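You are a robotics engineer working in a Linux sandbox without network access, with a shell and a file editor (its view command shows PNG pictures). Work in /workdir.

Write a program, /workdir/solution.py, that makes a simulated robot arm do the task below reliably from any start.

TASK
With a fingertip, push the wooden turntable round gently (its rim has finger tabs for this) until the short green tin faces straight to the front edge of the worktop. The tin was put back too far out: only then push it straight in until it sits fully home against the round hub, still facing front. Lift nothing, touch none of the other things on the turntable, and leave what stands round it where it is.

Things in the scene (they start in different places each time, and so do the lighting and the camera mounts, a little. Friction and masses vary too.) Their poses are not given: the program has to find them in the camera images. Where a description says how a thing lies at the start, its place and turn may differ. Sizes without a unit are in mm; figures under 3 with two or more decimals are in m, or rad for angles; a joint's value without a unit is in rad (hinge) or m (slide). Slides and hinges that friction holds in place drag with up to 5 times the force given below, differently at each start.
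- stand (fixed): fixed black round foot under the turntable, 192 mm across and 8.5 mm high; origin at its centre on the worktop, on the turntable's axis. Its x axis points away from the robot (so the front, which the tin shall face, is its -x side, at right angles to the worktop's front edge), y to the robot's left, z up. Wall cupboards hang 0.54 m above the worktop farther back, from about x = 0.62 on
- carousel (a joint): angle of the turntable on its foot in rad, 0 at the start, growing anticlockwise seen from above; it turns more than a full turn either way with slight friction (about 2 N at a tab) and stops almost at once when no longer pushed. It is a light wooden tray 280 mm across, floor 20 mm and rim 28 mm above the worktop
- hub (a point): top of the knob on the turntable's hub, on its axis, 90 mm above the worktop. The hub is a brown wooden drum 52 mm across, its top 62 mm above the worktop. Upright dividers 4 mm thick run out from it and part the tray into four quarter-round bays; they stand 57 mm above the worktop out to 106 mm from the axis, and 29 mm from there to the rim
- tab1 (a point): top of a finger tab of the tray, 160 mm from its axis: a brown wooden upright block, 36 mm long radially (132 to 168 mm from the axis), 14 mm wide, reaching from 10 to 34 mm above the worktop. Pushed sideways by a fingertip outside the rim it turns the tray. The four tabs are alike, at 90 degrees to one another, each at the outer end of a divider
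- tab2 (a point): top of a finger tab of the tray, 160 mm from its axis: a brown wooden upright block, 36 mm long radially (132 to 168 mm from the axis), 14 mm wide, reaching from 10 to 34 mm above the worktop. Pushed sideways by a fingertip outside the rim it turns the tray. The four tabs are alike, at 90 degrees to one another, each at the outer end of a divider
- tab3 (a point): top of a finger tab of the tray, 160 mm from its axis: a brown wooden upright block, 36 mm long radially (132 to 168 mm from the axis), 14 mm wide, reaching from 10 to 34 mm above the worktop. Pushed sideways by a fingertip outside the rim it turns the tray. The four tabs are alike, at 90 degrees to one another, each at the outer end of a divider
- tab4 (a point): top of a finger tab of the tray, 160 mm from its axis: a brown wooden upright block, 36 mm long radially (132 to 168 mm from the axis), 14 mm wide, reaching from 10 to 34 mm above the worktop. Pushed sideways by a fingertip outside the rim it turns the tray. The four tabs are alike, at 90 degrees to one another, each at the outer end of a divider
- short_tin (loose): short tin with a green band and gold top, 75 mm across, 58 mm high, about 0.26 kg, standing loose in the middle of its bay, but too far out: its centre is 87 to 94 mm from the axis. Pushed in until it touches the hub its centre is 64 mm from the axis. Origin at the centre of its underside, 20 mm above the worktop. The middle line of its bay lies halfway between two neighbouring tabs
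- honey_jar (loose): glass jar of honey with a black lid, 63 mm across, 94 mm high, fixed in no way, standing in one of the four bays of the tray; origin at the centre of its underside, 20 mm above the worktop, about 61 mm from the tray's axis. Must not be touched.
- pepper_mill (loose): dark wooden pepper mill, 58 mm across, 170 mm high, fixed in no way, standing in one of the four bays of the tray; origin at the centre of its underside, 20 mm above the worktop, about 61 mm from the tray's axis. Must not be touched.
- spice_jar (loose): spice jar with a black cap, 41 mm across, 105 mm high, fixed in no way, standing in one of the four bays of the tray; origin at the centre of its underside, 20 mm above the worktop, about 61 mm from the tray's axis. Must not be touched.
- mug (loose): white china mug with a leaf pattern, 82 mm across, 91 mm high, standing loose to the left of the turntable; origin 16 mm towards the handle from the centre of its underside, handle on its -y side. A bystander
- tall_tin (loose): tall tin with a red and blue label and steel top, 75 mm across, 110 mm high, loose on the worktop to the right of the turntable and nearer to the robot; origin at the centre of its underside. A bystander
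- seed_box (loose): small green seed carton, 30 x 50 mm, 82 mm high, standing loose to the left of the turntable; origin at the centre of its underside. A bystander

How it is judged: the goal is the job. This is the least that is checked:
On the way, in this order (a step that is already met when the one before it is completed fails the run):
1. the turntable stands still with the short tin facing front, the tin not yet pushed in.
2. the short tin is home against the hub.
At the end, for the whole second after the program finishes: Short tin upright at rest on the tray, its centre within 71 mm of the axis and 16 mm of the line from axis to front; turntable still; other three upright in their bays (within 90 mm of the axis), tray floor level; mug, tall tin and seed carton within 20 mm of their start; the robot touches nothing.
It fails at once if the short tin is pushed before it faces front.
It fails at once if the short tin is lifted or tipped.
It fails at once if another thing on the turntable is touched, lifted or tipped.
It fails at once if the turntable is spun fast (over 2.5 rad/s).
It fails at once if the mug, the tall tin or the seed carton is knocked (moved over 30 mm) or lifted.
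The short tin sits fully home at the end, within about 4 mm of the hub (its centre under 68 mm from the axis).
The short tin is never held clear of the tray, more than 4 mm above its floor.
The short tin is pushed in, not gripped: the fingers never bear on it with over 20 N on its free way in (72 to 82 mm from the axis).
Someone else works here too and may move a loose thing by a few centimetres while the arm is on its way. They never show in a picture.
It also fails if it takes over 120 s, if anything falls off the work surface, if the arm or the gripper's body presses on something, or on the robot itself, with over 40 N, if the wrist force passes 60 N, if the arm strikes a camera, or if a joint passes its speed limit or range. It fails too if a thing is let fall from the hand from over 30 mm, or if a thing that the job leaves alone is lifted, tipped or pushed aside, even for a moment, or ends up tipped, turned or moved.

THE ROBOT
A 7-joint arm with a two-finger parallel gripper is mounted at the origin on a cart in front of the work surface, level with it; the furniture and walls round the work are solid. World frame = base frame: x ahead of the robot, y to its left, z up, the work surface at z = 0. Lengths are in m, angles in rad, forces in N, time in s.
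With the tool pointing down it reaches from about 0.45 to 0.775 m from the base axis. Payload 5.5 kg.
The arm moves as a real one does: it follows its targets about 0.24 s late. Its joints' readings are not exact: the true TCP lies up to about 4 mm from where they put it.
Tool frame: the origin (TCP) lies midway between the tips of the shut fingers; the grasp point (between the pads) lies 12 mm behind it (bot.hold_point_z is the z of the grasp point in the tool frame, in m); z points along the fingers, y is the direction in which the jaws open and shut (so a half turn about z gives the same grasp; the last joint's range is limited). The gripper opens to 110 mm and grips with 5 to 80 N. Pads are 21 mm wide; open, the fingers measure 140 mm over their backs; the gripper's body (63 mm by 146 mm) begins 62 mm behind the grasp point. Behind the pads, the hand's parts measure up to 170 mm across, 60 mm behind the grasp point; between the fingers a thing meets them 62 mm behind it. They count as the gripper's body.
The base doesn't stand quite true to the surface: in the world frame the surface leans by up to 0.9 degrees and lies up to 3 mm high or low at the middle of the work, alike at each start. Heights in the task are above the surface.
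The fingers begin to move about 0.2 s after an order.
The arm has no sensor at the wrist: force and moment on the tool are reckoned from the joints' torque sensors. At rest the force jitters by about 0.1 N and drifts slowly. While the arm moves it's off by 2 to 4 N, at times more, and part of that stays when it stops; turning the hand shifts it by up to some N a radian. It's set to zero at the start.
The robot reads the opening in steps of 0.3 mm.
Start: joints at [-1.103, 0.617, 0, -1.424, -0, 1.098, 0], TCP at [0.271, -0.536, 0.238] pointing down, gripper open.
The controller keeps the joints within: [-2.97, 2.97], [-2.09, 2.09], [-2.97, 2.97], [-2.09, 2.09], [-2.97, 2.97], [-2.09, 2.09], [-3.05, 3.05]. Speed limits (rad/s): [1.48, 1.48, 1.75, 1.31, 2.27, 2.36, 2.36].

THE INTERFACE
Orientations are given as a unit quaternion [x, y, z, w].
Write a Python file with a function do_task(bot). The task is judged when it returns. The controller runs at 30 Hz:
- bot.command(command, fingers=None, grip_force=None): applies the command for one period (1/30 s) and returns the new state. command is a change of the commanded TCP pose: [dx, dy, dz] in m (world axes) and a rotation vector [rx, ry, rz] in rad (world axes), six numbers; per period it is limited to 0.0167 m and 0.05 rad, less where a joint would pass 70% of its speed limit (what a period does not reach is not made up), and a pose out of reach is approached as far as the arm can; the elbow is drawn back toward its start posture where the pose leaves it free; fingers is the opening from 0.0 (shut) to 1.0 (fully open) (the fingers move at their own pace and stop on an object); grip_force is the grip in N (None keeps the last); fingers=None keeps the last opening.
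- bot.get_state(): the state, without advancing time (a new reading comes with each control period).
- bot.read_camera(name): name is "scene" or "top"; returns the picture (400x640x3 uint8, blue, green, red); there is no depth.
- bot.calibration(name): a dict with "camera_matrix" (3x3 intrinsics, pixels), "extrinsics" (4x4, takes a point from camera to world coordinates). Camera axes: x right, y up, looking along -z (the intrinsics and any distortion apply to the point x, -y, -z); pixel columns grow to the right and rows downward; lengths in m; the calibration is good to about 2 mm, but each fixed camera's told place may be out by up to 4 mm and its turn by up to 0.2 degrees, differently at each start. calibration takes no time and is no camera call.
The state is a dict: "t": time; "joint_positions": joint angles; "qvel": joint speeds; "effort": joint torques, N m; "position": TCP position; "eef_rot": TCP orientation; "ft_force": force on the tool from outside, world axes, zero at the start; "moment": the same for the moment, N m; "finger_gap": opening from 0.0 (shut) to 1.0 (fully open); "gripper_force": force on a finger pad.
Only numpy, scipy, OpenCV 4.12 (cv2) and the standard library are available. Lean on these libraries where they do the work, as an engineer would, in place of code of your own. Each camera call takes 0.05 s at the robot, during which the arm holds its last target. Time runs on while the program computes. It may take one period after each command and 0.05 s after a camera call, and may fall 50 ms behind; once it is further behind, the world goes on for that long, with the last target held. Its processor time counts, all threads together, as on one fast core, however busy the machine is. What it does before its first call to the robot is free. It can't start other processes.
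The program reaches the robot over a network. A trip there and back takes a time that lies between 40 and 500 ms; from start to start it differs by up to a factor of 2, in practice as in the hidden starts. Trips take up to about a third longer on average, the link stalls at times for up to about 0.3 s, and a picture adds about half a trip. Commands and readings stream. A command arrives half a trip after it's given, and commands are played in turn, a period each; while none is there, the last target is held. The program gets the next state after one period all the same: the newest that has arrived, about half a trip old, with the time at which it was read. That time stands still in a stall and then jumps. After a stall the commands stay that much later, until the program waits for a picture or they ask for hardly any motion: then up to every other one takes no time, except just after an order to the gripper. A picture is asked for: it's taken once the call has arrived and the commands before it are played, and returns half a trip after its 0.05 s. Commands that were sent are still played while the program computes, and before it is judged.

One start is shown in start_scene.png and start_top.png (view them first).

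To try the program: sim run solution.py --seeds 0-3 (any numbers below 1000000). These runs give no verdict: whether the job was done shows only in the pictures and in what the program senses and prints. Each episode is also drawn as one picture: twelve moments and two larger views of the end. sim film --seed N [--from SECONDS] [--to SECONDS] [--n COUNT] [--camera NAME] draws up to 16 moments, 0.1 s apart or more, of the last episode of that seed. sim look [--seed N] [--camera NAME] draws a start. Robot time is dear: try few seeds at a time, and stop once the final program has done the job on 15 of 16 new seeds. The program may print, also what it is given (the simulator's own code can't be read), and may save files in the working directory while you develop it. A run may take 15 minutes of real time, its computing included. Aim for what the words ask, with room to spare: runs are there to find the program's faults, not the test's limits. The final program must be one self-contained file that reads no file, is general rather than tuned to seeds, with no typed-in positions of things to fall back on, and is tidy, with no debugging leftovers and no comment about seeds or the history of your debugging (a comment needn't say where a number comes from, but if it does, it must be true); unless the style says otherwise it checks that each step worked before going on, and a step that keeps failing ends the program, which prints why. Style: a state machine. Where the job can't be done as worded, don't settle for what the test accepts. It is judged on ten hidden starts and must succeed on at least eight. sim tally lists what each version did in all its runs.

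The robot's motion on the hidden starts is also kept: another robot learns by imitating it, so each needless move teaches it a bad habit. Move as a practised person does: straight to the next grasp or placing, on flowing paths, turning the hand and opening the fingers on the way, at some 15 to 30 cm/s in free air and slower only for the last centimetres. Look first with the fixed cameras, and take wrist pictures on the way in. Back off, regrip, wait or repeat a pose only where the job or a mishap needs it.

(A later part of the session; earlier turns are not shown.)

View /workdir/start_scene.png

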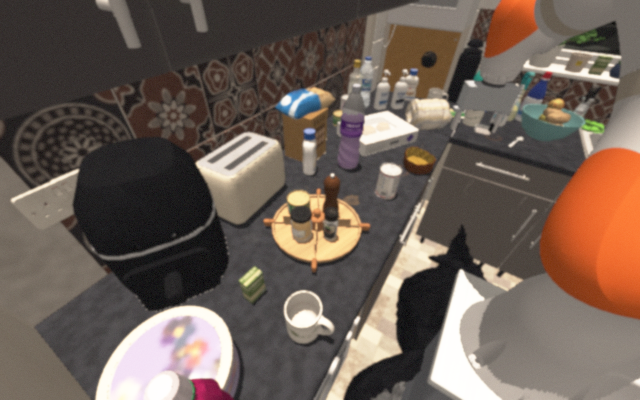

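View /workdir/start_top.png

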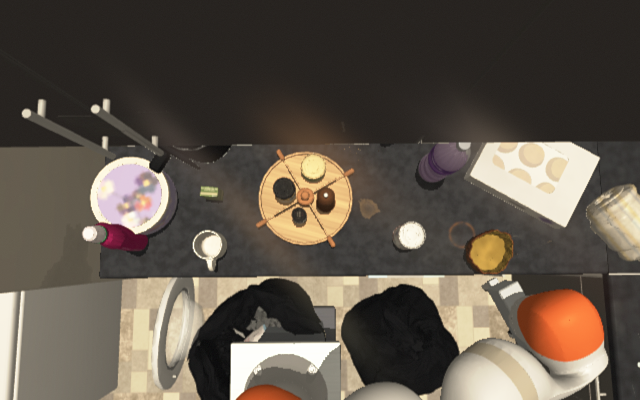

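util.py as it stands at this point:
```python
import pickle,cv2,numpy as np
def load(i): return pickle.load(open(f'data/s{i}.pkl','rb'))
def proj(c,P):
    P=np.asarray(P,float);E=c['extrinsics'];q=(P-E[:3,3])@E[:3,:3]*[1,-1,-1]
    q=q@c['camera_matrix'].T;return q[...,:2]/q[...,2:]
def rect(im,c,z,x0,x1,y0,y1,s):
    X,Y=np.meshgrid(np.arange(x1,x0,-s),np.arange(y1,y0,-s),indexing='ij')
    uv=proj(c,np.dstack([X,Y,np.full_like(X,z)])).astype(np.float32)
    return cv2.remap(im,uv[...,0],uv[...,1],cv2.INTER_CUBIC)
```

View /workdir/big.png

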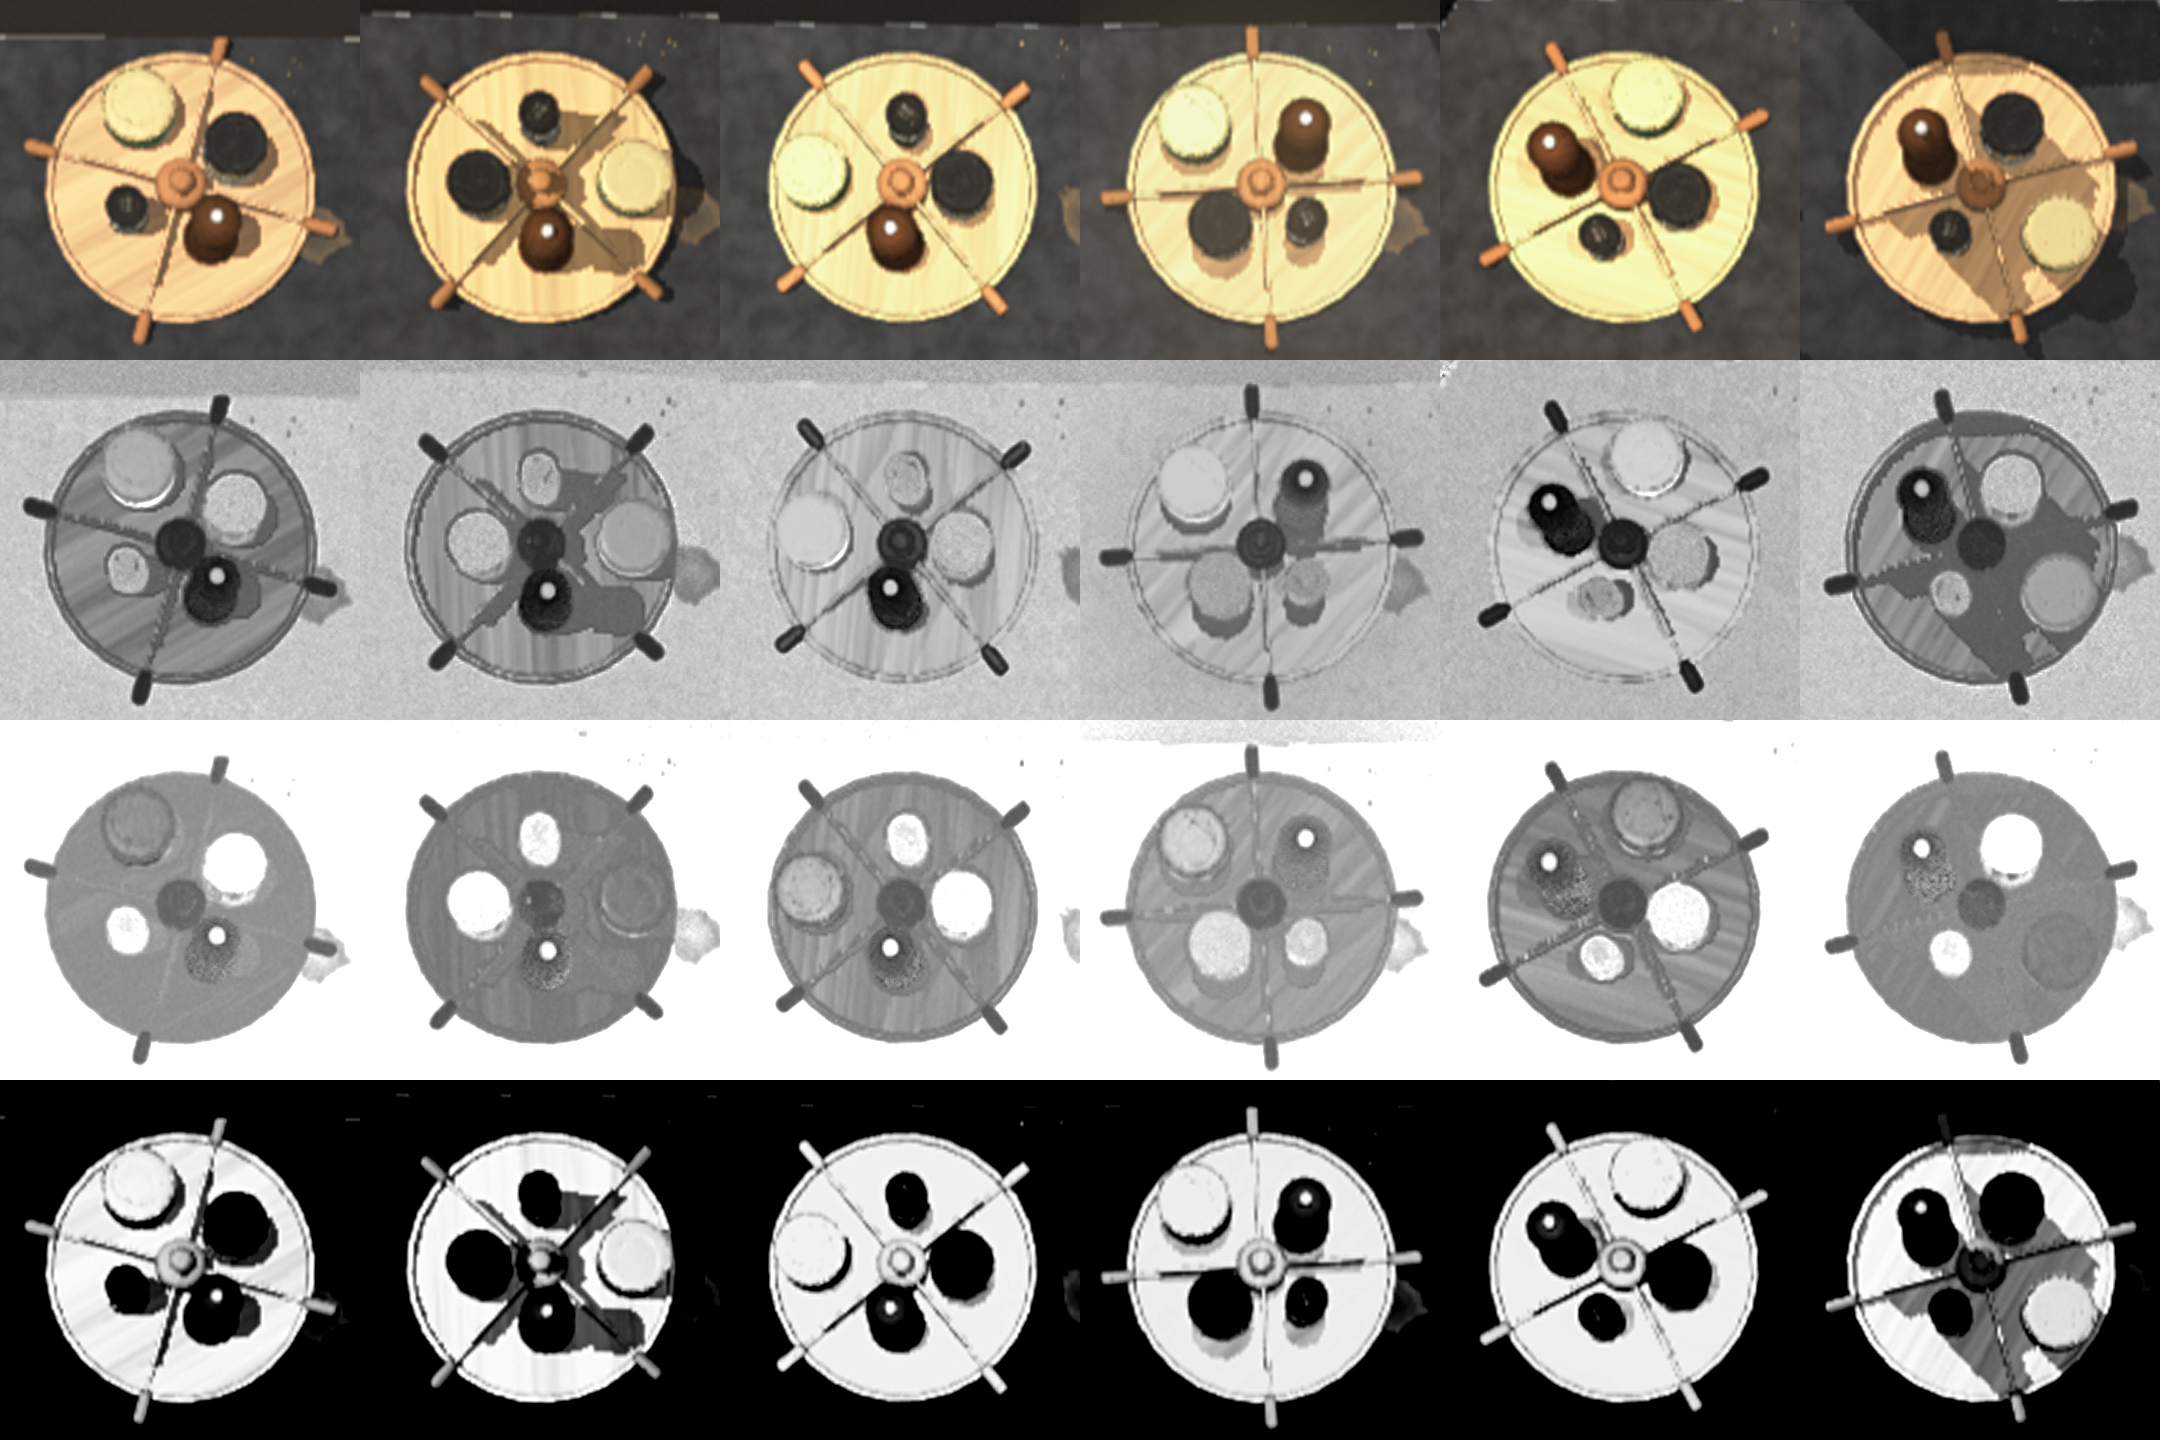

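```bash
cd /workdir; cat > solution.py <<'E'
"""Turn the turntable until the short tin faces front, then push the tin home.

The shut fingers are the fingertip. They point down, follow a tab round the outside
of the rim, and then push the tin along its radius until the hub is felt.
Bearings are angles about the turntable's axis, anticlockwise from world x.
"""
from collections import Counter, deque
from enum import Enum, auto

import cv2
import numpy as np
from scipy.ndimage import gaussian_filter1d, map_coordinates
from scipy.optimize import least_squares
from scipy.signal.windows import hann
from scipy.spatial.transform import Rotation

# Turntable and tin (m, rad)
FRONT = np.pi
QUARTER = np.pi / 2
TRAY_RADIUS, RIM_Z = 0.140, 0.028
TAB_HALF_WIDTH, TAB_Z = 0.007, 0.030
TIN_RADIUS, LID_Z = 0.0375, 0.078
TIN_HOME = 0.064

# Robot
PERIOD = 1 / 30
SHOULDER = np.array([0.0, 0.0, 0.36])
UPPER_ARM, WRIST_TO_TCP = 0.42, 0.284
MIN_WRIST_REACH = 0.424  # shoulder to wrist, a little short of the elbow's limit
FINGER_HALF_X, FINGER_HALF_Y = 0.0105, 0.015

# Paths of the fingertip
RING = 0.162  # distance from the axis while beside a tab
STROKE_Z, PUSH_Z, HOP_Z, CRUISE_Z = 0.016, 0.040, 0.065, 0.225
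LEAD = 0.018 / RING  # gap behind a tab where the fingertip comes down
MAX_X = 0.63  # keeps the hand clear of the cupboards and what stands under them
FREE_SPEED, STROKE_SPEED, TOUCH_SPEED = 0.28, 0.12, 0.04
PUSH_SPEED, CREEP_SPEED, YAW_SPEED = 0.03, 0.005, 1.35
CREEP_FROM, CREEP_PAST = 0.008, 0.010  # window round the place where the hub is expected

# Checks
FRONT_TOLERANCE = np.radians(2.5)
FRONT_TOLERANCE_HOME = np.radians(5.0)
HOME_TOLERANCE = 0.0025
HUB_FORCE, BUMP_FORCE = 6.0, 25.0


class Failure(Exception):
    """The job cannot go on."""


class Unseen(Exception):
    """A picture did not show what was looked for."""


class Bump(Exception):
    """The hand met something it should not have."""


def wrap(angle, period=2 * np.pi):
    return (angle + period / 2) % period - period / 2


def polar(centre, radius, bearing):
    radius, bearing = np.broadcast_arrays(radius, bearing)
    return centre + radius[..., None] * np.stack([np.cos(bearing), np.sin(bearing)], -1)


def to_polar(offset):
    return np.hypot(offset[0], offset[1]), np.arctan2(offset[1], offset[0]) % (2 * np.pi)


# ---------------------------------------------------------------- seeing

class View:
    """One picture, sampled at world points. Whatever the arm hides reads as NaN."""

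    def __init__(self, picture, calibration, arm_spheres):
        self.intrinsics = np.asarray(calibration["camera_matrix"])
        self.pose = np.asarray(calibration["extrinsics"])
        hidden = np.zeros(picture.shape[:2], np.uint8)
        for centre, radius in arm_spheres:
            pixel, depth = self.project(centre)
            if depth > radius:
                size = self.intrinsics[0, 0] * radius / depth
                cv2.circle(hidden, (round(pixel[0]), round(pixel[1])), round(size), 1, -1)
        picture = picture.astype(np.float32) + 10
        picture[hidden > 0] = np.nan
        self.blue, self.green, self.red = cv2.split(picture)
        self.redness = 1 - self.green / self.red

    def project(self, points):
        local = (points - self.pose[:3, 3]) @ self.pose[:3, :3] * [1, -1, -1]
        pixels = local @ self.intrinsics.T
        return pixels[..., :2] / pixels[..., 2:], local[..., 2]

    def sample(self, channel, xy, z):
        pixels, _ = self.project(np.concatenate([xy, np.full_like(xy[..., :1], z)], -1))
        return map_coordinates(channel, [pixels[..., 1], pixels[..., 0]], order=1, cval=np.nan)


def seen_mean(values, axis):
    """Mean of the samples that are not hidden; zero where all are."""
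    return np.nansum(values, axis) / np.maximum(np.isfinite(values).sum(axis), 1)


def fit_disc(view, channel, centre, radius, z, search):
    """Centre of a bright disc of known size, and the share of its outline that fits."""
    bearings = np.linspace(0, 2 * np.pi, 90, endpoint=False)
    radii = np.arange(radius - search, radius + search, 0.0005)
    for _ in range(2):
        profiles = view.sample(channel, polar(centre, radii, bearings[:, None]), z)
        fall = -gaussian_filter1d(profiles, 2, axis=1, order=1, mode="nearest")
        clear = fall.max(1) > 1.0
        if clear.sum() < 12:
            return centre, 0.0
        edge = polar(centre, radii[fall[clear].argmax(1)], bearings[clear])
        fit = least_squares(lambda c: np.linalg.norm(edge - c, axis=1) - radius,
                            centre, loss="cauchy", f_scale=0.001)
        centre = fit.x
    return centre, np.sum(np.abs(fit.fun) < 0.0025) / len(bearings)


def find_tray(top):
    """Axis of the tray: a wood-coloured disc with bare worktop round it."""
    step = 0.005
    grid = np.dstack(np.mgrid[0.25:0.9:step, -0.6:0.6:step])
    wood = top.sample(1 - top.blue / top.red, grid, RIM_Z) > 0.25
    distance = step * np.hypot(*np.mgrid[-36:37, -36:37])
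    template = np.sign(TRAY_RADIUS - distance) * (np.abs(distance - TRAY_RADIUS) < 0.04)
    score = cv2.filter2D(wood.astype(np.float32), -1, template, borderType=cv2.BORDER_CONSTANT)
    guess = grid[np.unravel_index(score.argmax(), score.shape)]
    axis, support = fit_disc(top, top.red, guess, TRAY_RADIUS, RIM_Z, 0.010)
    if support < 0.5:
        raise Unseen("the turntable")
    return axis


def find_tabs(top, axis):
    """Bearing of the tabs, modulo a quarter turn."""
    step = np.radians(0.25)
    bearings = np.arange(0, 2 * np.pi, step)
    ring = polar(axis, np.linspace(0.148, 0.162, 6), bearings[:, None])
    redness = top.sample(top.redness, ring, TAB_Z).mean(1)
    redness = gaussian_filter1d(redness, 3, mode="wrap")
    flank = round(np.radians(5) / step)
    ridge = redness - np.maximum(np.roll(redness, flank), np.roll(redness, -flank))
    ridge = np.nan_to_num(ridge).clip(0).reshape(4, -1)
    score = gaussian_filter1d(ridge.sum(0), 3, mode="wrap")
    if np.sum(ridge[:, score.argmax()] > 0.07) < 2:
        raise Unseen("the tabs")
    return score.argmax() * step


def find_tin_bay(top, axis, tabs):
    """Middle bearing of the one bay that holds no dark-topped thing."""
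    bays = tabs + QUARTER * (np.arange(4) + 0.5)
    spread = np.radians(np.linspace(-25, 25, 15))
    patches = polar(axis, np.linspace(0.045, 0.085, 10)[:, None], bays[:, None, None] + spread)
    brightness = np.percentile(top.sample(top.green, patches, LID_Z), 15, axis=(1, 2))
    second, first = np.sort(brightness)[-2:]
    if not first > 1.2 * second:
        raise Unseen("which bay holds the short tin")
    return bays[brightness.argmax()]


def find_tin(top, axis, bay):
    """Centre of the tin's lid relative to the axis, or None if too little of it shows."""
    spots = polar(axis, np.arange(0.058, 0.104, 0.002)[:, None],
                  bay + np.radians(np.arange(-18, 18.1, 1.5))).reshape(-1, 1, 2)
    around = np.linspace(0, 2 * np.pi, 36, endpoint=False)
    inner = polar(spots, TIN_RADIUS - 0.004, around)
    outer = polar(spots, TIN_RADIUS + 0.002, around)
    brighter = top.sample(top.green, inner, LID_Z) - top.sample(top.green, outer, LID_Z)
    yellower = top.sample(top.redness, outer, LID_Z) - top.sample(top.redness, inner, LID_Z)
    score = np.nansum(np.tanh(brighter / 20) + np.tanh(yellower / 0.04), 1)
    lid, support = fit_disc(top, top.green, spots[score.argmax(), 0], TIN_RADIUS - 0.001,
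                            LID_Z, 0.005)
    return lid - axis if support > 0.35 else None


# ---------------------------------------------------------------- moving

def hand_rotation(position, yaw):
    """Fingers down; close to the base the wrist leans outward as far as the elbow needs."""
    distance, bearing = to_polar(position)
    rise = position[2] + WRIST_TO_TCP - SHOULDER[2]
    shortfall = np.sqrt(MIN_WRIST_REACH ** 2 - rise ** 2) - distance
    lean = 0.004 * np.logaddexp(0, shortfall / 0.004) / WRIST_TO_TCP
    outward = Rotation.from_rotvec(lean * np.array([-np.sin(bearing), np.cos(bearing), 0]))
    return outward * Rotation.from_euler("xz", [np.pi, yaw])


def path(xy, z, yaw, speed):
    """Rows of x, y, z, yaw and the speed at which to arrive there."""
    xy = np.atleast_2d(xy)
    return np.column_stack(np.broadcast_arrays(xy[:, 0], xy[:, 1], z, yaw, speed))


def shoulder_curve(distance, span):
    """Quarter ellipse that rises steeply from 0 and levels off at 1 after span."""
    return np.sqrt(1 - (1 - np.minimum(distance / span, 1)) ** 2)


def length_along(points):
    return np.r_[0, np.cumsum(np.linalg.norm(np.diff(points, axis=0), axis=1))]


class Arm:
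    """Streams smooth paths to the controller and watches the force."""

    def __init__(self, bot):
        self.bot = bot
        self.state = bot.get_state()
        self.rotation = Rotation.from_quat(self.state["eef_rot"])
        self.pose = np.r_[self.state["position"], to_polar(self.rotation.apply([1, 0, 0]))[1]]
        self.forces = deque([self.state["ft_force"]], maxlen=3)

    @property
    def force(self):
        return np.mean(self.forces, 0)

    def step(self, pose):
        rotation = hand_rotation(pose[:3], pose[3])
        change = np.r_[pose[:3] - self.pose[:3], (rotation * self.rotation.inv()).as_rotvec()]
        self.state = self.bot.command(change, fingers=0.0)
        self.forces.append(self.state["ft_force"])
        self.pose, self.rotation = pose, rotation

    def timed(self, *paths, blend=0.4):
        """One pose per period through the paths, with corners and speed changes blended."""
        rows = np.vstack([np.r_[self.pose, FREE_SPEED], *paths])
        moves = np.diff(rows[:, :4], axis=0)
        durations = np.maximum(np.linalg.norm(moves[:, :3], axis=1) / rows[1:, 4],
                               np.abs(moves[:, 3]) / YAW_SPEED)
        times = np.r_[0, np.cumsum(durations)]
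        window = hann(round(blend / PERIOD) + 2)[1:-1]
        ticks = PERIOD * np.arange(2 - len(window), times[-1] / PERIOD + len(window))
        return np.column_stack([
            np.convolve(np.interp(ticks, times, column), window / window.sum(), "valid")
            for column in rows[:, :4].T])

    def follow(self, poses, until=lambda: False):
        """Play the poses; True if until() ended the move early."""
        free = self.force
        for pose in poses:
            self.step(pose)
            if until():
                return True
            if np.linalg.norm(self.force - free) > BUMP_FORCE:
                raise Bump
        return False

    def settle(self):
        """Let the arm catch up with its target."""
        for _ in range(9):
            self.step(self.pose)

    def spheres(self):
        """Spheres that cover the hand, the wrist and the forearm."""
        tip = self.pose[:3]
        across, along = self.rotation.apply([[0, 1, 0], [0, 0, 1]])
        turn, lift = self.state["joint_positions"][:2]
        elbow = SHOULDER + UPPER_ARM * np.r_[polar(0, np.sin(lift), turn), np.cos(lift)]
        wrist, body = tip - WRIST_TO_TCP * along, tip - 0.11 * along
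        capsules = [(body - 0.06 * across, body + 0.06 * across, 0.045),
                    (wrist + 0.03 * along, wrist, 0.078),
                    (wrist + 0.15 * (elbow - wrist), elbow, 0.095)]
        return [(centre, radius) for a, b, radius in capsules for centre in np.linspace(a, b, 8)]


# ---------------------------------------------------------------- the job

class State(Enum):
    SURVEY = auto()
    TURN = auto()
    PUSH = auto()
    WITHDRAW = auto()
    CHECK = auto()
    DONE = auto()


class Job:
    """SURVEY -> TURN -> CHECK -> PUSH -> WITHDRAW -> CHECK -> DONE; CHECK picks any retry."""

    MAX_VISITS = {State.TURN: 6, State.PUSH: 3}
    MAX_MISHAPS = 4

    def __init__(self, bot):
        self.bot = bot
        self.arm = Arm(bot)
        self.seen_axis = None  # the axis as the top camera places it
        self.axis = None  # best estimate of the axis in the arm's coordinates
        self.bay = None  # bearing of the middle of the tin's bay
        self.tin_radius = self.tin_skew = None  # the tin's place in its bay
        self.touching = None  # (tab bearing, direction) while the fingertip rests on a tab
        self.hand_low = False
        self.pushed = False

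    def run(self):
        handlers = {State.SURVEY: self.survey, State.TURN: self.turn, State.PUSH: self.push,
                    State.WITHDRAW: self.withdraw, State.CHECK: self.check}
        state, visits, mishaps = State.SURVEY, Counter(), 0
        while state is not State.DONE:
            visits[state] += 1
            if visits[state] > self.MAX_VISITS.get(state, np.inf):
                self.give_up(f"{state.name} keeps failing; {self.describe()}")
            try:
                state = handlers[state]()
            except (Unseen, Bump) as mishap:
                why = f"could not see {mishap}" if isinstance(mishap, Unseen) else "met resistance"
                print(f"{state.name}: {why}")
                mishaps += 1
                if mishaps == self.MAX_MISHAPS:
                    raise Failure(f"too many mishaps, the last in {state.name}: {why}")
                if self.hand_low:
                    state = State.WITHDRAW

    def give_up(self, why):
        if self.hand_low:
            self.withdraw()
        raise Failure(why)

    @property
    def turn_left(self):
        return wrap(FRONT - self.bay - self.tin_skew)

    def describe(self):
        return (f"tin {np.degrees(self.turn_left):+.1f} deg from the front, "
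                f"{1000 * self.tin_radius:.1f} mm from the axis")

    def look(self, camera):
        return View(self.bot.read_camera(camera), self.bot.calibration(camera), self.arm.spheres())

    def locate_tin(self, top):
        """Update the tin's place. With the hand down beside it, it may be hidden."""
        tin = find_tin(top, self.seen_axis, self.bay)
        if tin is not None:
            self.tin_radius, bearing = to_polar(tin)
            self.tin_skew = wrap(bearing - self.bay)
        elif not self.hand_low:
            raise Unseen("the short tin")
        print(f"{self.arm.state['t']:.1f} s: {self.describe()}")

    def next_step(self):
        tolerance = FRONT_TOLERANCE_HOME if self.pushed else FRONT_TOLERANCE
        if abs(self.turn_left) > tolerance:
            return State.TURN
        if self.tin_radius > TIN_HOME + HOME_TOLERANCE:
            return State.PUSH
        return State.WITHDRAW if self.hand_low else State.DONE

    # Paths

    def behind_tab(self, tab, direction):
        """Where the fingertip lies flat against the trailing side of a tab."""
        beside = polar(0, TAB_HALF_WIDTH + FINGER_HALF_Y, tab - direction * QUARTER)
        return polar(self.axis, RING, tab) + beside

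    def travel(self, xy, z, yaw, arrival_speed):
        """Path to a place on the ring, coming down on it from above."""
        start = self.arm.pose
        share = (1 - np.cos(np.linspace(0, np.pi, 120))) / 2
        if self.hand_low:
            ends = np.array([to_polar(start[:2] - self.axis), to_polar(xy - self.axis)])
            line = polar(self.axis, *(ends[0] + share[:, None] * (ends[1] - ends[0])).T)
            done = length_along(line)
            top = max(z, HOP_Z) if z < PUSH_Z else z
            height = np.interp(done, [0, min(0.06, done[-1])], [start[2], top])
            height = z + (height - z) * shoulder_curve(done[-1] - done, 0.04)
            turned = share
        else:
            line = start[:2] + share[:, None] * (xy - start[:2])
            done = length_along(line)
            height = z + (start[2] - z) * shoulder_curve(done[-1] - done, min(0.11, done[-1]))
            flown = length_along(np.c_[line, height])
            turned = np.minimum(flown / (0.8 * flown[-1]), 1)
        flown = length_along(np.c_[line, height])
        speed = np.minimum(arrival_speed + 2.5 * (flown[-1] - flown), FREE_SPEED)
        self.hand_low, self.touching = True, None
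        return path(line, height, start[3] + turned * (yaw - start[3]), speed)

    # States

    def survey(self):
        """Find the turntable with both cameras, and the tin on it."""
        top, scene = self.look("top"), self.look("scene")
        self.seen_axis = self.axis = find_tray(top)
        second, support = fit_disc(scene, scene.red, self.axis, TRAY_RADIUS, RIM_Z, 0.016)
        if support > 0.4:
            self.axis = 0.6 * self.axis + 0.4 * second
        self.bay = find_tin_bay(top, self.seen_axis, find_tabs(top, self.seen_axis))
        self.locate_tin(top)
        return self.next_step()

    def turn(self):
        """One stroke on a tab, ending just past the front; a long turn takes two."""
        direction, angle = np.sign(self.turn_left), abs(self.turn_left)
        end = FRONT + direction * QUARTER / 2 - self.tin_skew
        if self.behind_tab(end - direction * (angle + LEAD), direction)[0] > MAX_X:
            angle -= QUARTER
        start = end - direction * angle
        reach = []
        if self.touching and self.touching[1] == direction and angle < LEAD:
            start = self.touching[0]
            end, lead = start + direction * angle, 0
        else:
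            lead = LEAD
            landing = start - direction * lead
            reach = [self.travel(self.behind_tab(landing, direction), STROKE_Z, landing, 0.06)]
        swept = np.linspace(-lead, angle, 120)
        tabs = start + direction * swept
        from_ends = RING * np.minimum(swept, angle - swept).clip(0)
        speed = np.minimum(TOUCH_SPEED + 3 * from_ends, STROKE_SPEED)
        stroke = path(self.behind_tab(tabs, direction), STROKE_Z, tabs, speed)
        self.follow_stroke(self.arm.timed(*reach, stroke), start, direction)
        self.touching = (end, direction)
        return State.CHECK

    def follow_stroke(self, poses, start, direction):
        try:
            self.arm.follow(poses)
            self.arm.settle()
        finally:
            self.bay += direction * max(direction * (self.arm.pose[3] - start), 0)

    def check(self):
        """See where the turntable and the tin now stand, and choose what follows."""
        top = self.look("top")
        tabs = find_tabs(top, self.seen_axis)
        if self.hand_low:
            self.bay += wrap(tabs + QUARTER / 2 - self.bay, QUARTER)
        else:
            self.bay = find_tin_bay(top, self.seen_axis, tabs)
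        if self.touching:
            # The tab lies against the fingertip, which ties the picture to the arm.
            tab, direction = self.touching
            ahead = wrap(tabs - tab, QUARTER)
            print("ahead", np.degrees(ahead))
            if abs(ahead) < LEAD:
                self.axis = self.axis - polar(0, 0.8 * RING * ahead, tab + QUARTER)
        self.locate_tin(top)
        return self.next_step()

    def push(self):
        """Push the tin along its radius until the hub stops it."""
        arm, bearing = self.arm, (self.bay + self.tin_skew) % (2 * np.pi)
        contact = self.tin_radius + TIN_RADIUS + FINGER_HALF_X
        home = TIN_HOME + TIN_RADIUS + FINGER_HALF_X

        def inward(radius, speed):
            return path(polar(self.axis, radius, bearing), PUSH_Z, bearing, speed)

        reach = self.travel(polar(self.axis, RING, bearing), PUSH_Z, bearing, 0.08)
        poses = arm.timed(reach, inward(contact + CREEP_FROM, 0.07),
                          inward(home + CREEP_FROM, PUSH_SPEED),
                          inward(home - CREEP_PAST, CREEP_SPEED))
        outward = np.r_[polar(0, 1.0, bearing), 0]
        sliding = []

        def at_hub():
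            radius = np.linalg.norm(arm.state["position"][:2] - self.axis)
            resistance = arm.force @ outward
            if radius < home + 3 * CREEP_FROM:
                sliding.append(resistance)
            return len(sliding) > 5 and resistance > np.median(sliding) + HUB_FORCE

        self.pushed = True
        if not arm.follow(poses, at_hub):
            print("PUSH: the hub was not felt")
        return State.WITHDRAW

    def withdraw(self):
        """Back off, and rise to the right of the front, out of the top camera's way."""
        start = self.arm.pose
        radius, bearing = to_polar(start[:2] - self.axis)
        share = np.linspace(0, 1, 60)[:, None]
        if radius < TRAY_RADIUS:
            clear = np.r_[polar(self.axis, RING, bearing), start[2] + 0.01]
        else:
            clear = np.r_[start[:2], CRUISE_Z]
        end = np.r_[self.axis - [RING, 0.15], CRUISE_Z]
        curve = (1 - share) ** 2 * start[:3] + 2 * share * (1 - share) * clear + share ** 2 * end
        speed = np.minimum(0.08 + 5 * length_along(curve), FREE_SPEED)
        for pose in self.arm.timed(path(curve[:, :2], curve[:, 2], start[3], speed), blend=0.3):
            self.arm.step(pose)
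        self.arm.settle()
        self.hand_low, self.touching = False, None
        return State.CHECK


def do_task(bot):
    job = Job(bot)
    try:
        job.run()
        print(f"Done: {job.describe()}")
    except Failure as failure:
        print(f"Stopped: {failure}")
E
cat > t1.py <<'E'
from util import *
import solution as S, time
o=[]
for i in range(12):
    d=load(i);t=time.process_time();top=S.View(*d['top'],[]);sc=S.View(*d['scene'],[])
    ax=S.find_tray(top);a2,sup=S.fit_disc(sc,sc.red,ax,.14,.028,.016);tb=S.find_tabs(top,ax);bay=S.find_tin_bay(top,ax,tb);tin=S.find_tin(top,ax,bay)
    r,b=S.to_polar(tin)
    print(i,(ax*1000).round(1),((a2-ax)*1000).round(1),round(sup,2),'bay',np.degrees(bay).round(1),'r',round(r*1000,1),'skew',np.degrees(S.wrap(b-bay)).round(1),'sup',round(S.fit_disc(top,top.green,ax+tin,.0365,.078,.005)[1],2),round(time.process_time()-t,3))
E
python3 t1.py
```

```text
0 [ 589.1 -103.9] [-8.5  1.7] 0.69 bay 389.5 r 84.9 skew -1.1 sup 0.72 0.058
1 [551.7 -55.6] [2.1 1. ] 0.71 bay 91.5 r 91.0 skew 2.7 sup 0.73 0.039
2 [570.  -88.7] [-7.6  9.2] 0.7 bay 272.5 r 97.1 skew -0.4 sup 0.63 0.034
3 [ 556.8 -157.4] [-0.3  6.3] 0.66 bay 354.0 r 91.7 skew -3.7 sup 0.53 0.028
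4 [563.7 -55. ] [2.9 0.3] 0.68 bay 84.0 r 92.4 skew 0.7 sup 0.7 0.028
5 [562.3 -65. ] [3.3 2. ] 0.69 bay 334.2 r 92.0 skew 1.9 sup 0.69 0.031
6 [ 577.2 -110.2] [0.7 3.5] 0.63 bay 48.8 r 91.1 skew 1.4 sup 0.6 0.036
7 [587.8 -31.9] [-6.  3.] 0.73 bay 221.8 r 63.3 skew -2.9 sup 0.37 0.031
8 [555.5 -22. ] [2.2 3. ] 0.62 bay 342.5 r 91.2 skew -0.2 sup 0.79 0.035
9 [ 559.6 -137.2] [-8.9  4.3] 0.77 bay 100.5 r 89.0 skew 5.0 sup 0.67 0.031
10 [575.5 -69.8] [-3.4  3.5] 0.6 bay 52.8 r 85.5 skew 3.1 sup 0.56 0.03
11 [ 547.5 -103.2] [0.9 6.3] 0.6 bay 239.8 r 95.3 skew -3.6 sup 0.72 0.032
```

```bash
cd /workdir; cat > t2.py <<'E'
from util import *
import solution as S
o=[]
for i in range(12):
    d=load(i);top=S.View(*d['top'],[])
    ax=S.find_tray(top);tb=S.find_tabs(top,ax);bay=S.find_tin_bay(top,ax,tb);tin=S.find_tin(top,ax,bay)
    c=S.polar(ax,.09,bay);s=.0003
    r=rect(*d['top'],.078,c[0]-.07,c[0]+.07,c[1]-.07,c[1]+.07,s)[:466,:466].copy()
    px=lambda p:(int((c[1]+.07-p[1])/s),int((c[0]+.07-p[0])/s))
    cv2.circle(r,px(ax+tin),int(.0375/s),(255,0,0),1);cv2.line(r,px(ax),px(S.polar(ax,.14,bay)),(0,0,255));cv2.circle(r,px(c),3,(0,0,255));cv2.circle(r,px(ax+tin),3,(255,0,0))
    o.append(r)
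cv2.imwrite('big.png',np.vstack([np.hstack(o[i:i+4]) for i in(0,4,8)]))
E
python3 t2.py
```

View /workdir/big.png

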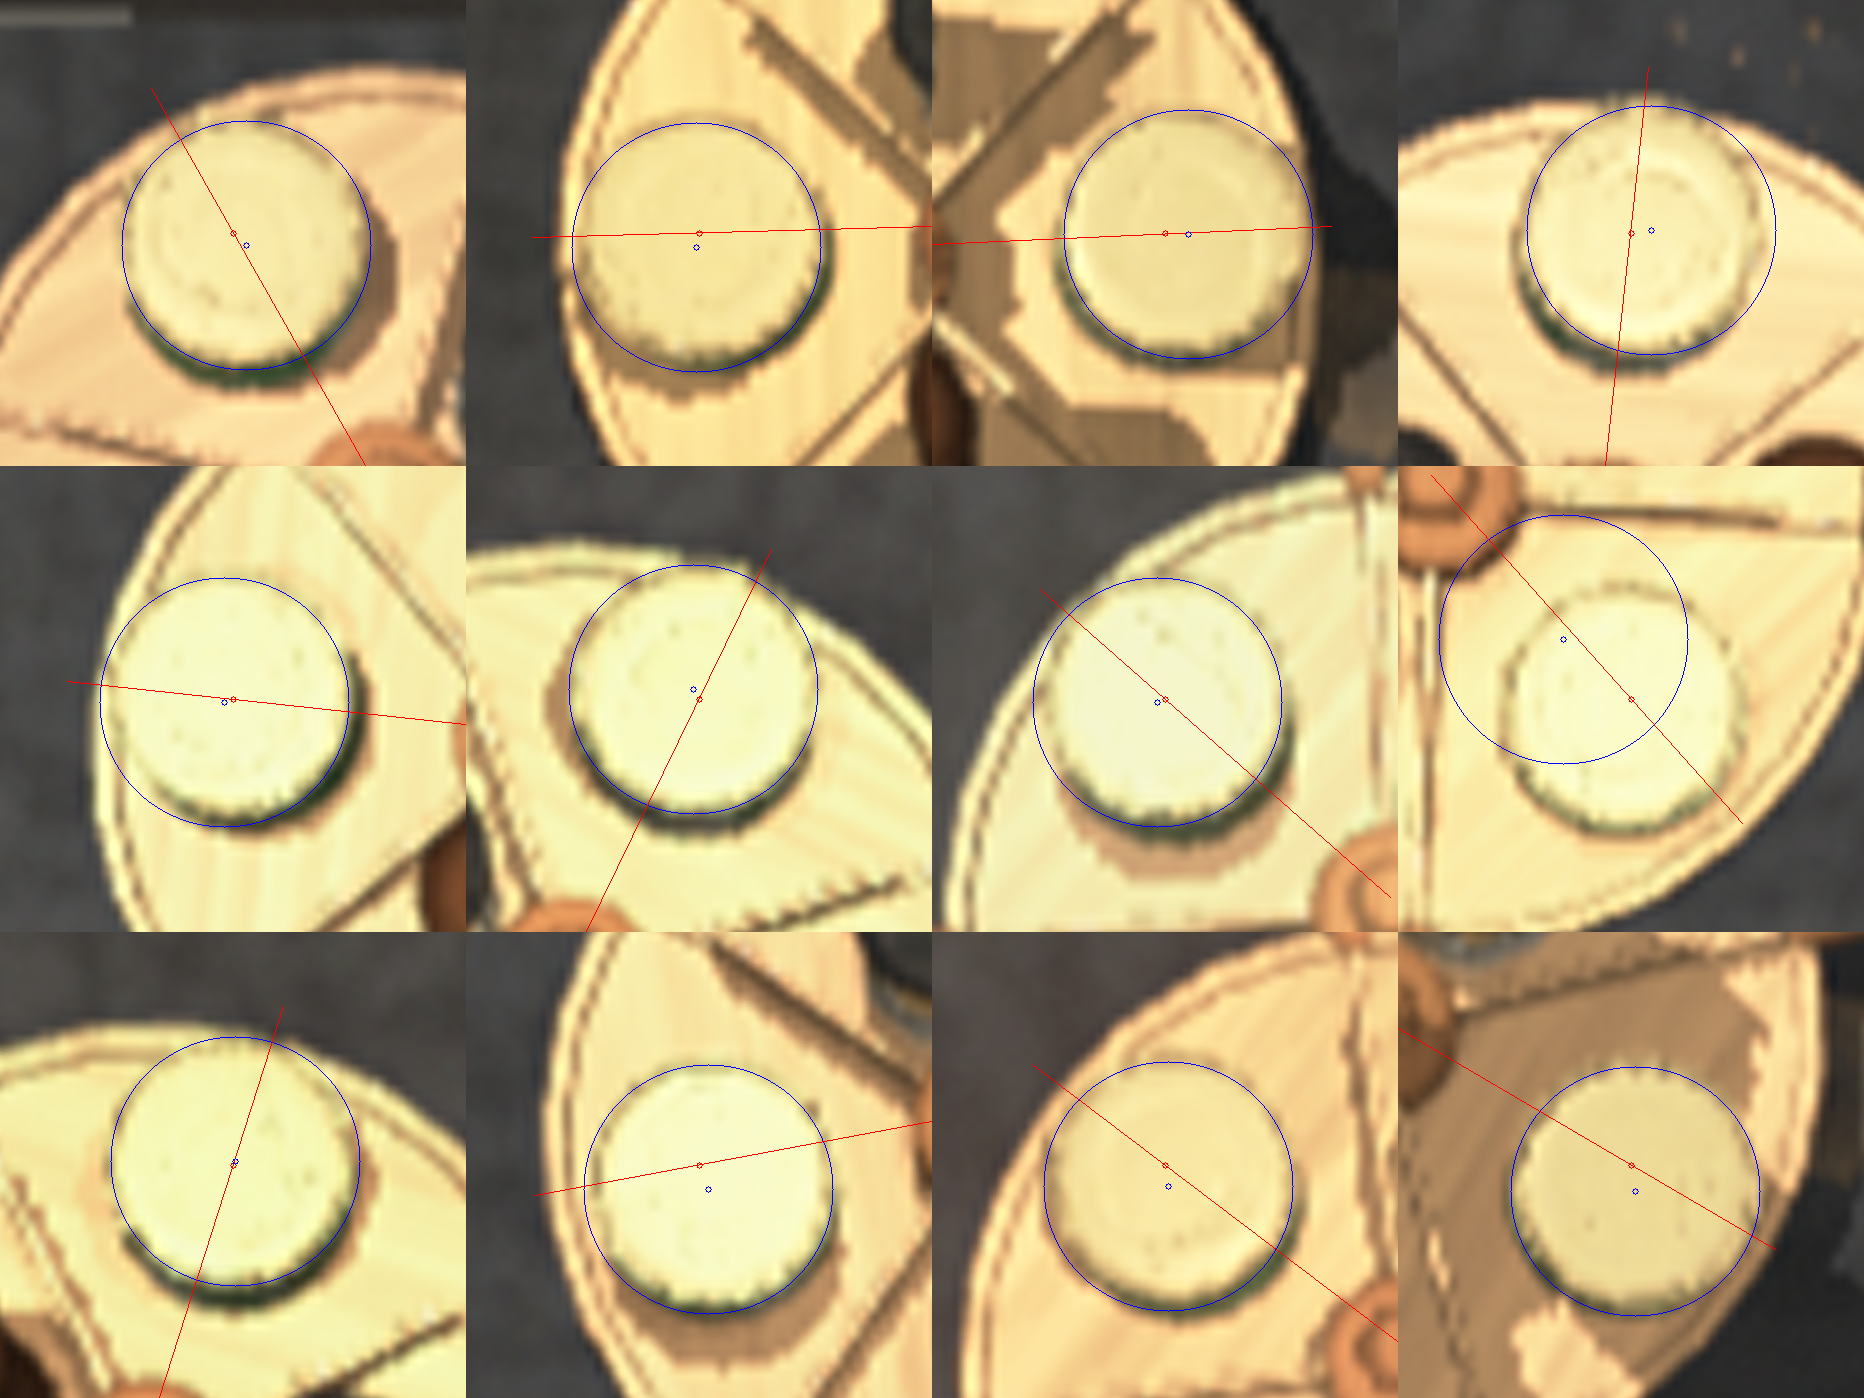

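```bash
cd /workdir; python3 - <<'E'
import re
s=open('solution.py').read()
s=s.replace("TIN_RADIUS, LID_Z = 0.0375, 0.078","TIN_RADIUS, LID_Z = 0.0375, 0.078\nLID_RADIUS = 0.0345  # the bright flat of the lid, inside its darker edge")
s=s.replace("TIN_RADIUS - 0.004, around","LID_RADIUS - 0.003, around").replace("TIN_RADIUS + 0.002, around","LID_RADIUS + 0.002, around")
s=s.replace("""    outer = polar(spots, LID_RADIUS + 0.002, around)
    brighter = top.sample(top.green, inner, LID_Z) - top.sample(top.green, outer, LID_Z)
    yellower = top.sample(top.redness, outer, LID_Z) - top.sample(top.redness, inner, LID_Z)
    score = np.nansum(np.tanh(brighter / 20) + np.tanh(yellower / 0.04), 1)
    lid, support = fit_disc(top, top.green, spots[score.argmax(), 0], TIN_RADIUS - 0.001,
                            LID_Z, 0.005)
""","""    edge = polar(spots, LID_RADIUS + 0.002, around)
    outer = polar(spots, LID_RADIUS + 0.008, around)
    brighter = top.sample(top.green, inner, LID_Z) - top.sample(top.green, edge, LID_Z)
    yellower = top.sample(top.redness, outer, LID_Z) - top.sample(top.redness, inner, LID_Z)
    score = np.nansum(np.tanh(brighter / 10) + np.tanh(yellower / 0.02), 1)
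    lid, support = fit_disc(top, top.green, spots[score.argmax(), 0], LID_RADIUS, LID_Z, 0.004)
""")
s=s.replace("clear = fall.max(1) > 1.0","clear = fall.max(1) > 0.6")
open('solution.py','w').write(s)
E
sed -i 's/.0365,.078,.005/.0345,.078,.004/' t1.py; sed -i 's/int(.0375/int(.0345/' t2.py; python3 t1.py; python3 t2.py
```

View /workdir/big.png

```text
0 [ 589.1 -103.9] [-8.5  1.6] 0.72 bay 389.5 r 85.3 skew -0.3 sup 0.99 0.034
1 [551.7 -55.6] [2.1 1. ] 0.71 bay 91.5 r 89.7 skew 1.7 sup 0.99 0.027
2 [570.  -88.7] [-7.6  9.3] 0.71 bay 272.5 r 95.2 skew -0.5 sup 0.93 0.028
3 [ 556.8 -157.4] [-0.3  6.3] 0.67 bay 354.0 r 90.0 skew -1.4 sup 0.9 0.027
4 [563.7 -55. ] [2.9 0.2] 0.68 bay 84.0 r 90.0 skew -0.5 sup 0.97 0.027
5 [562.3 -65. ] [3.3 2. ] 0.69 bay 334.2 r 90.5 skew 1.3 sup 0.92 0.027
6 [ 577.2 -110.2] [0.7 3.4] 0.63 bay 48.8 r 89.3 skew 0.2 sup 1.0 0.025
7 [587.8 -31.9] [-6.1  3. ] 0.73 bay 221.8 r 91.0 skew -2.4 sup 0.99 0.027
8 [555.5 -22. ] [2.2 3. ] 0.62 bay 342.5 r 89.0 skew 0.6 sup 0.98 0.026
9 [ 559.6 -137.2] [-9.   4.4] 0.78 bay 100.5 r 87.1 skew 5.0 sup 0.99 0.026
10 [575.5 -69.8] [-3.4  3.5] 0.6 bay 52.8 r 85.1 skew 1.6 sup 0.99 0.025
11 [ 547.5 -103.2] [0.9 6.2] 0.6 bay 239.8 r 95.3 skew -3.0 sup 0.92 0.026
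```

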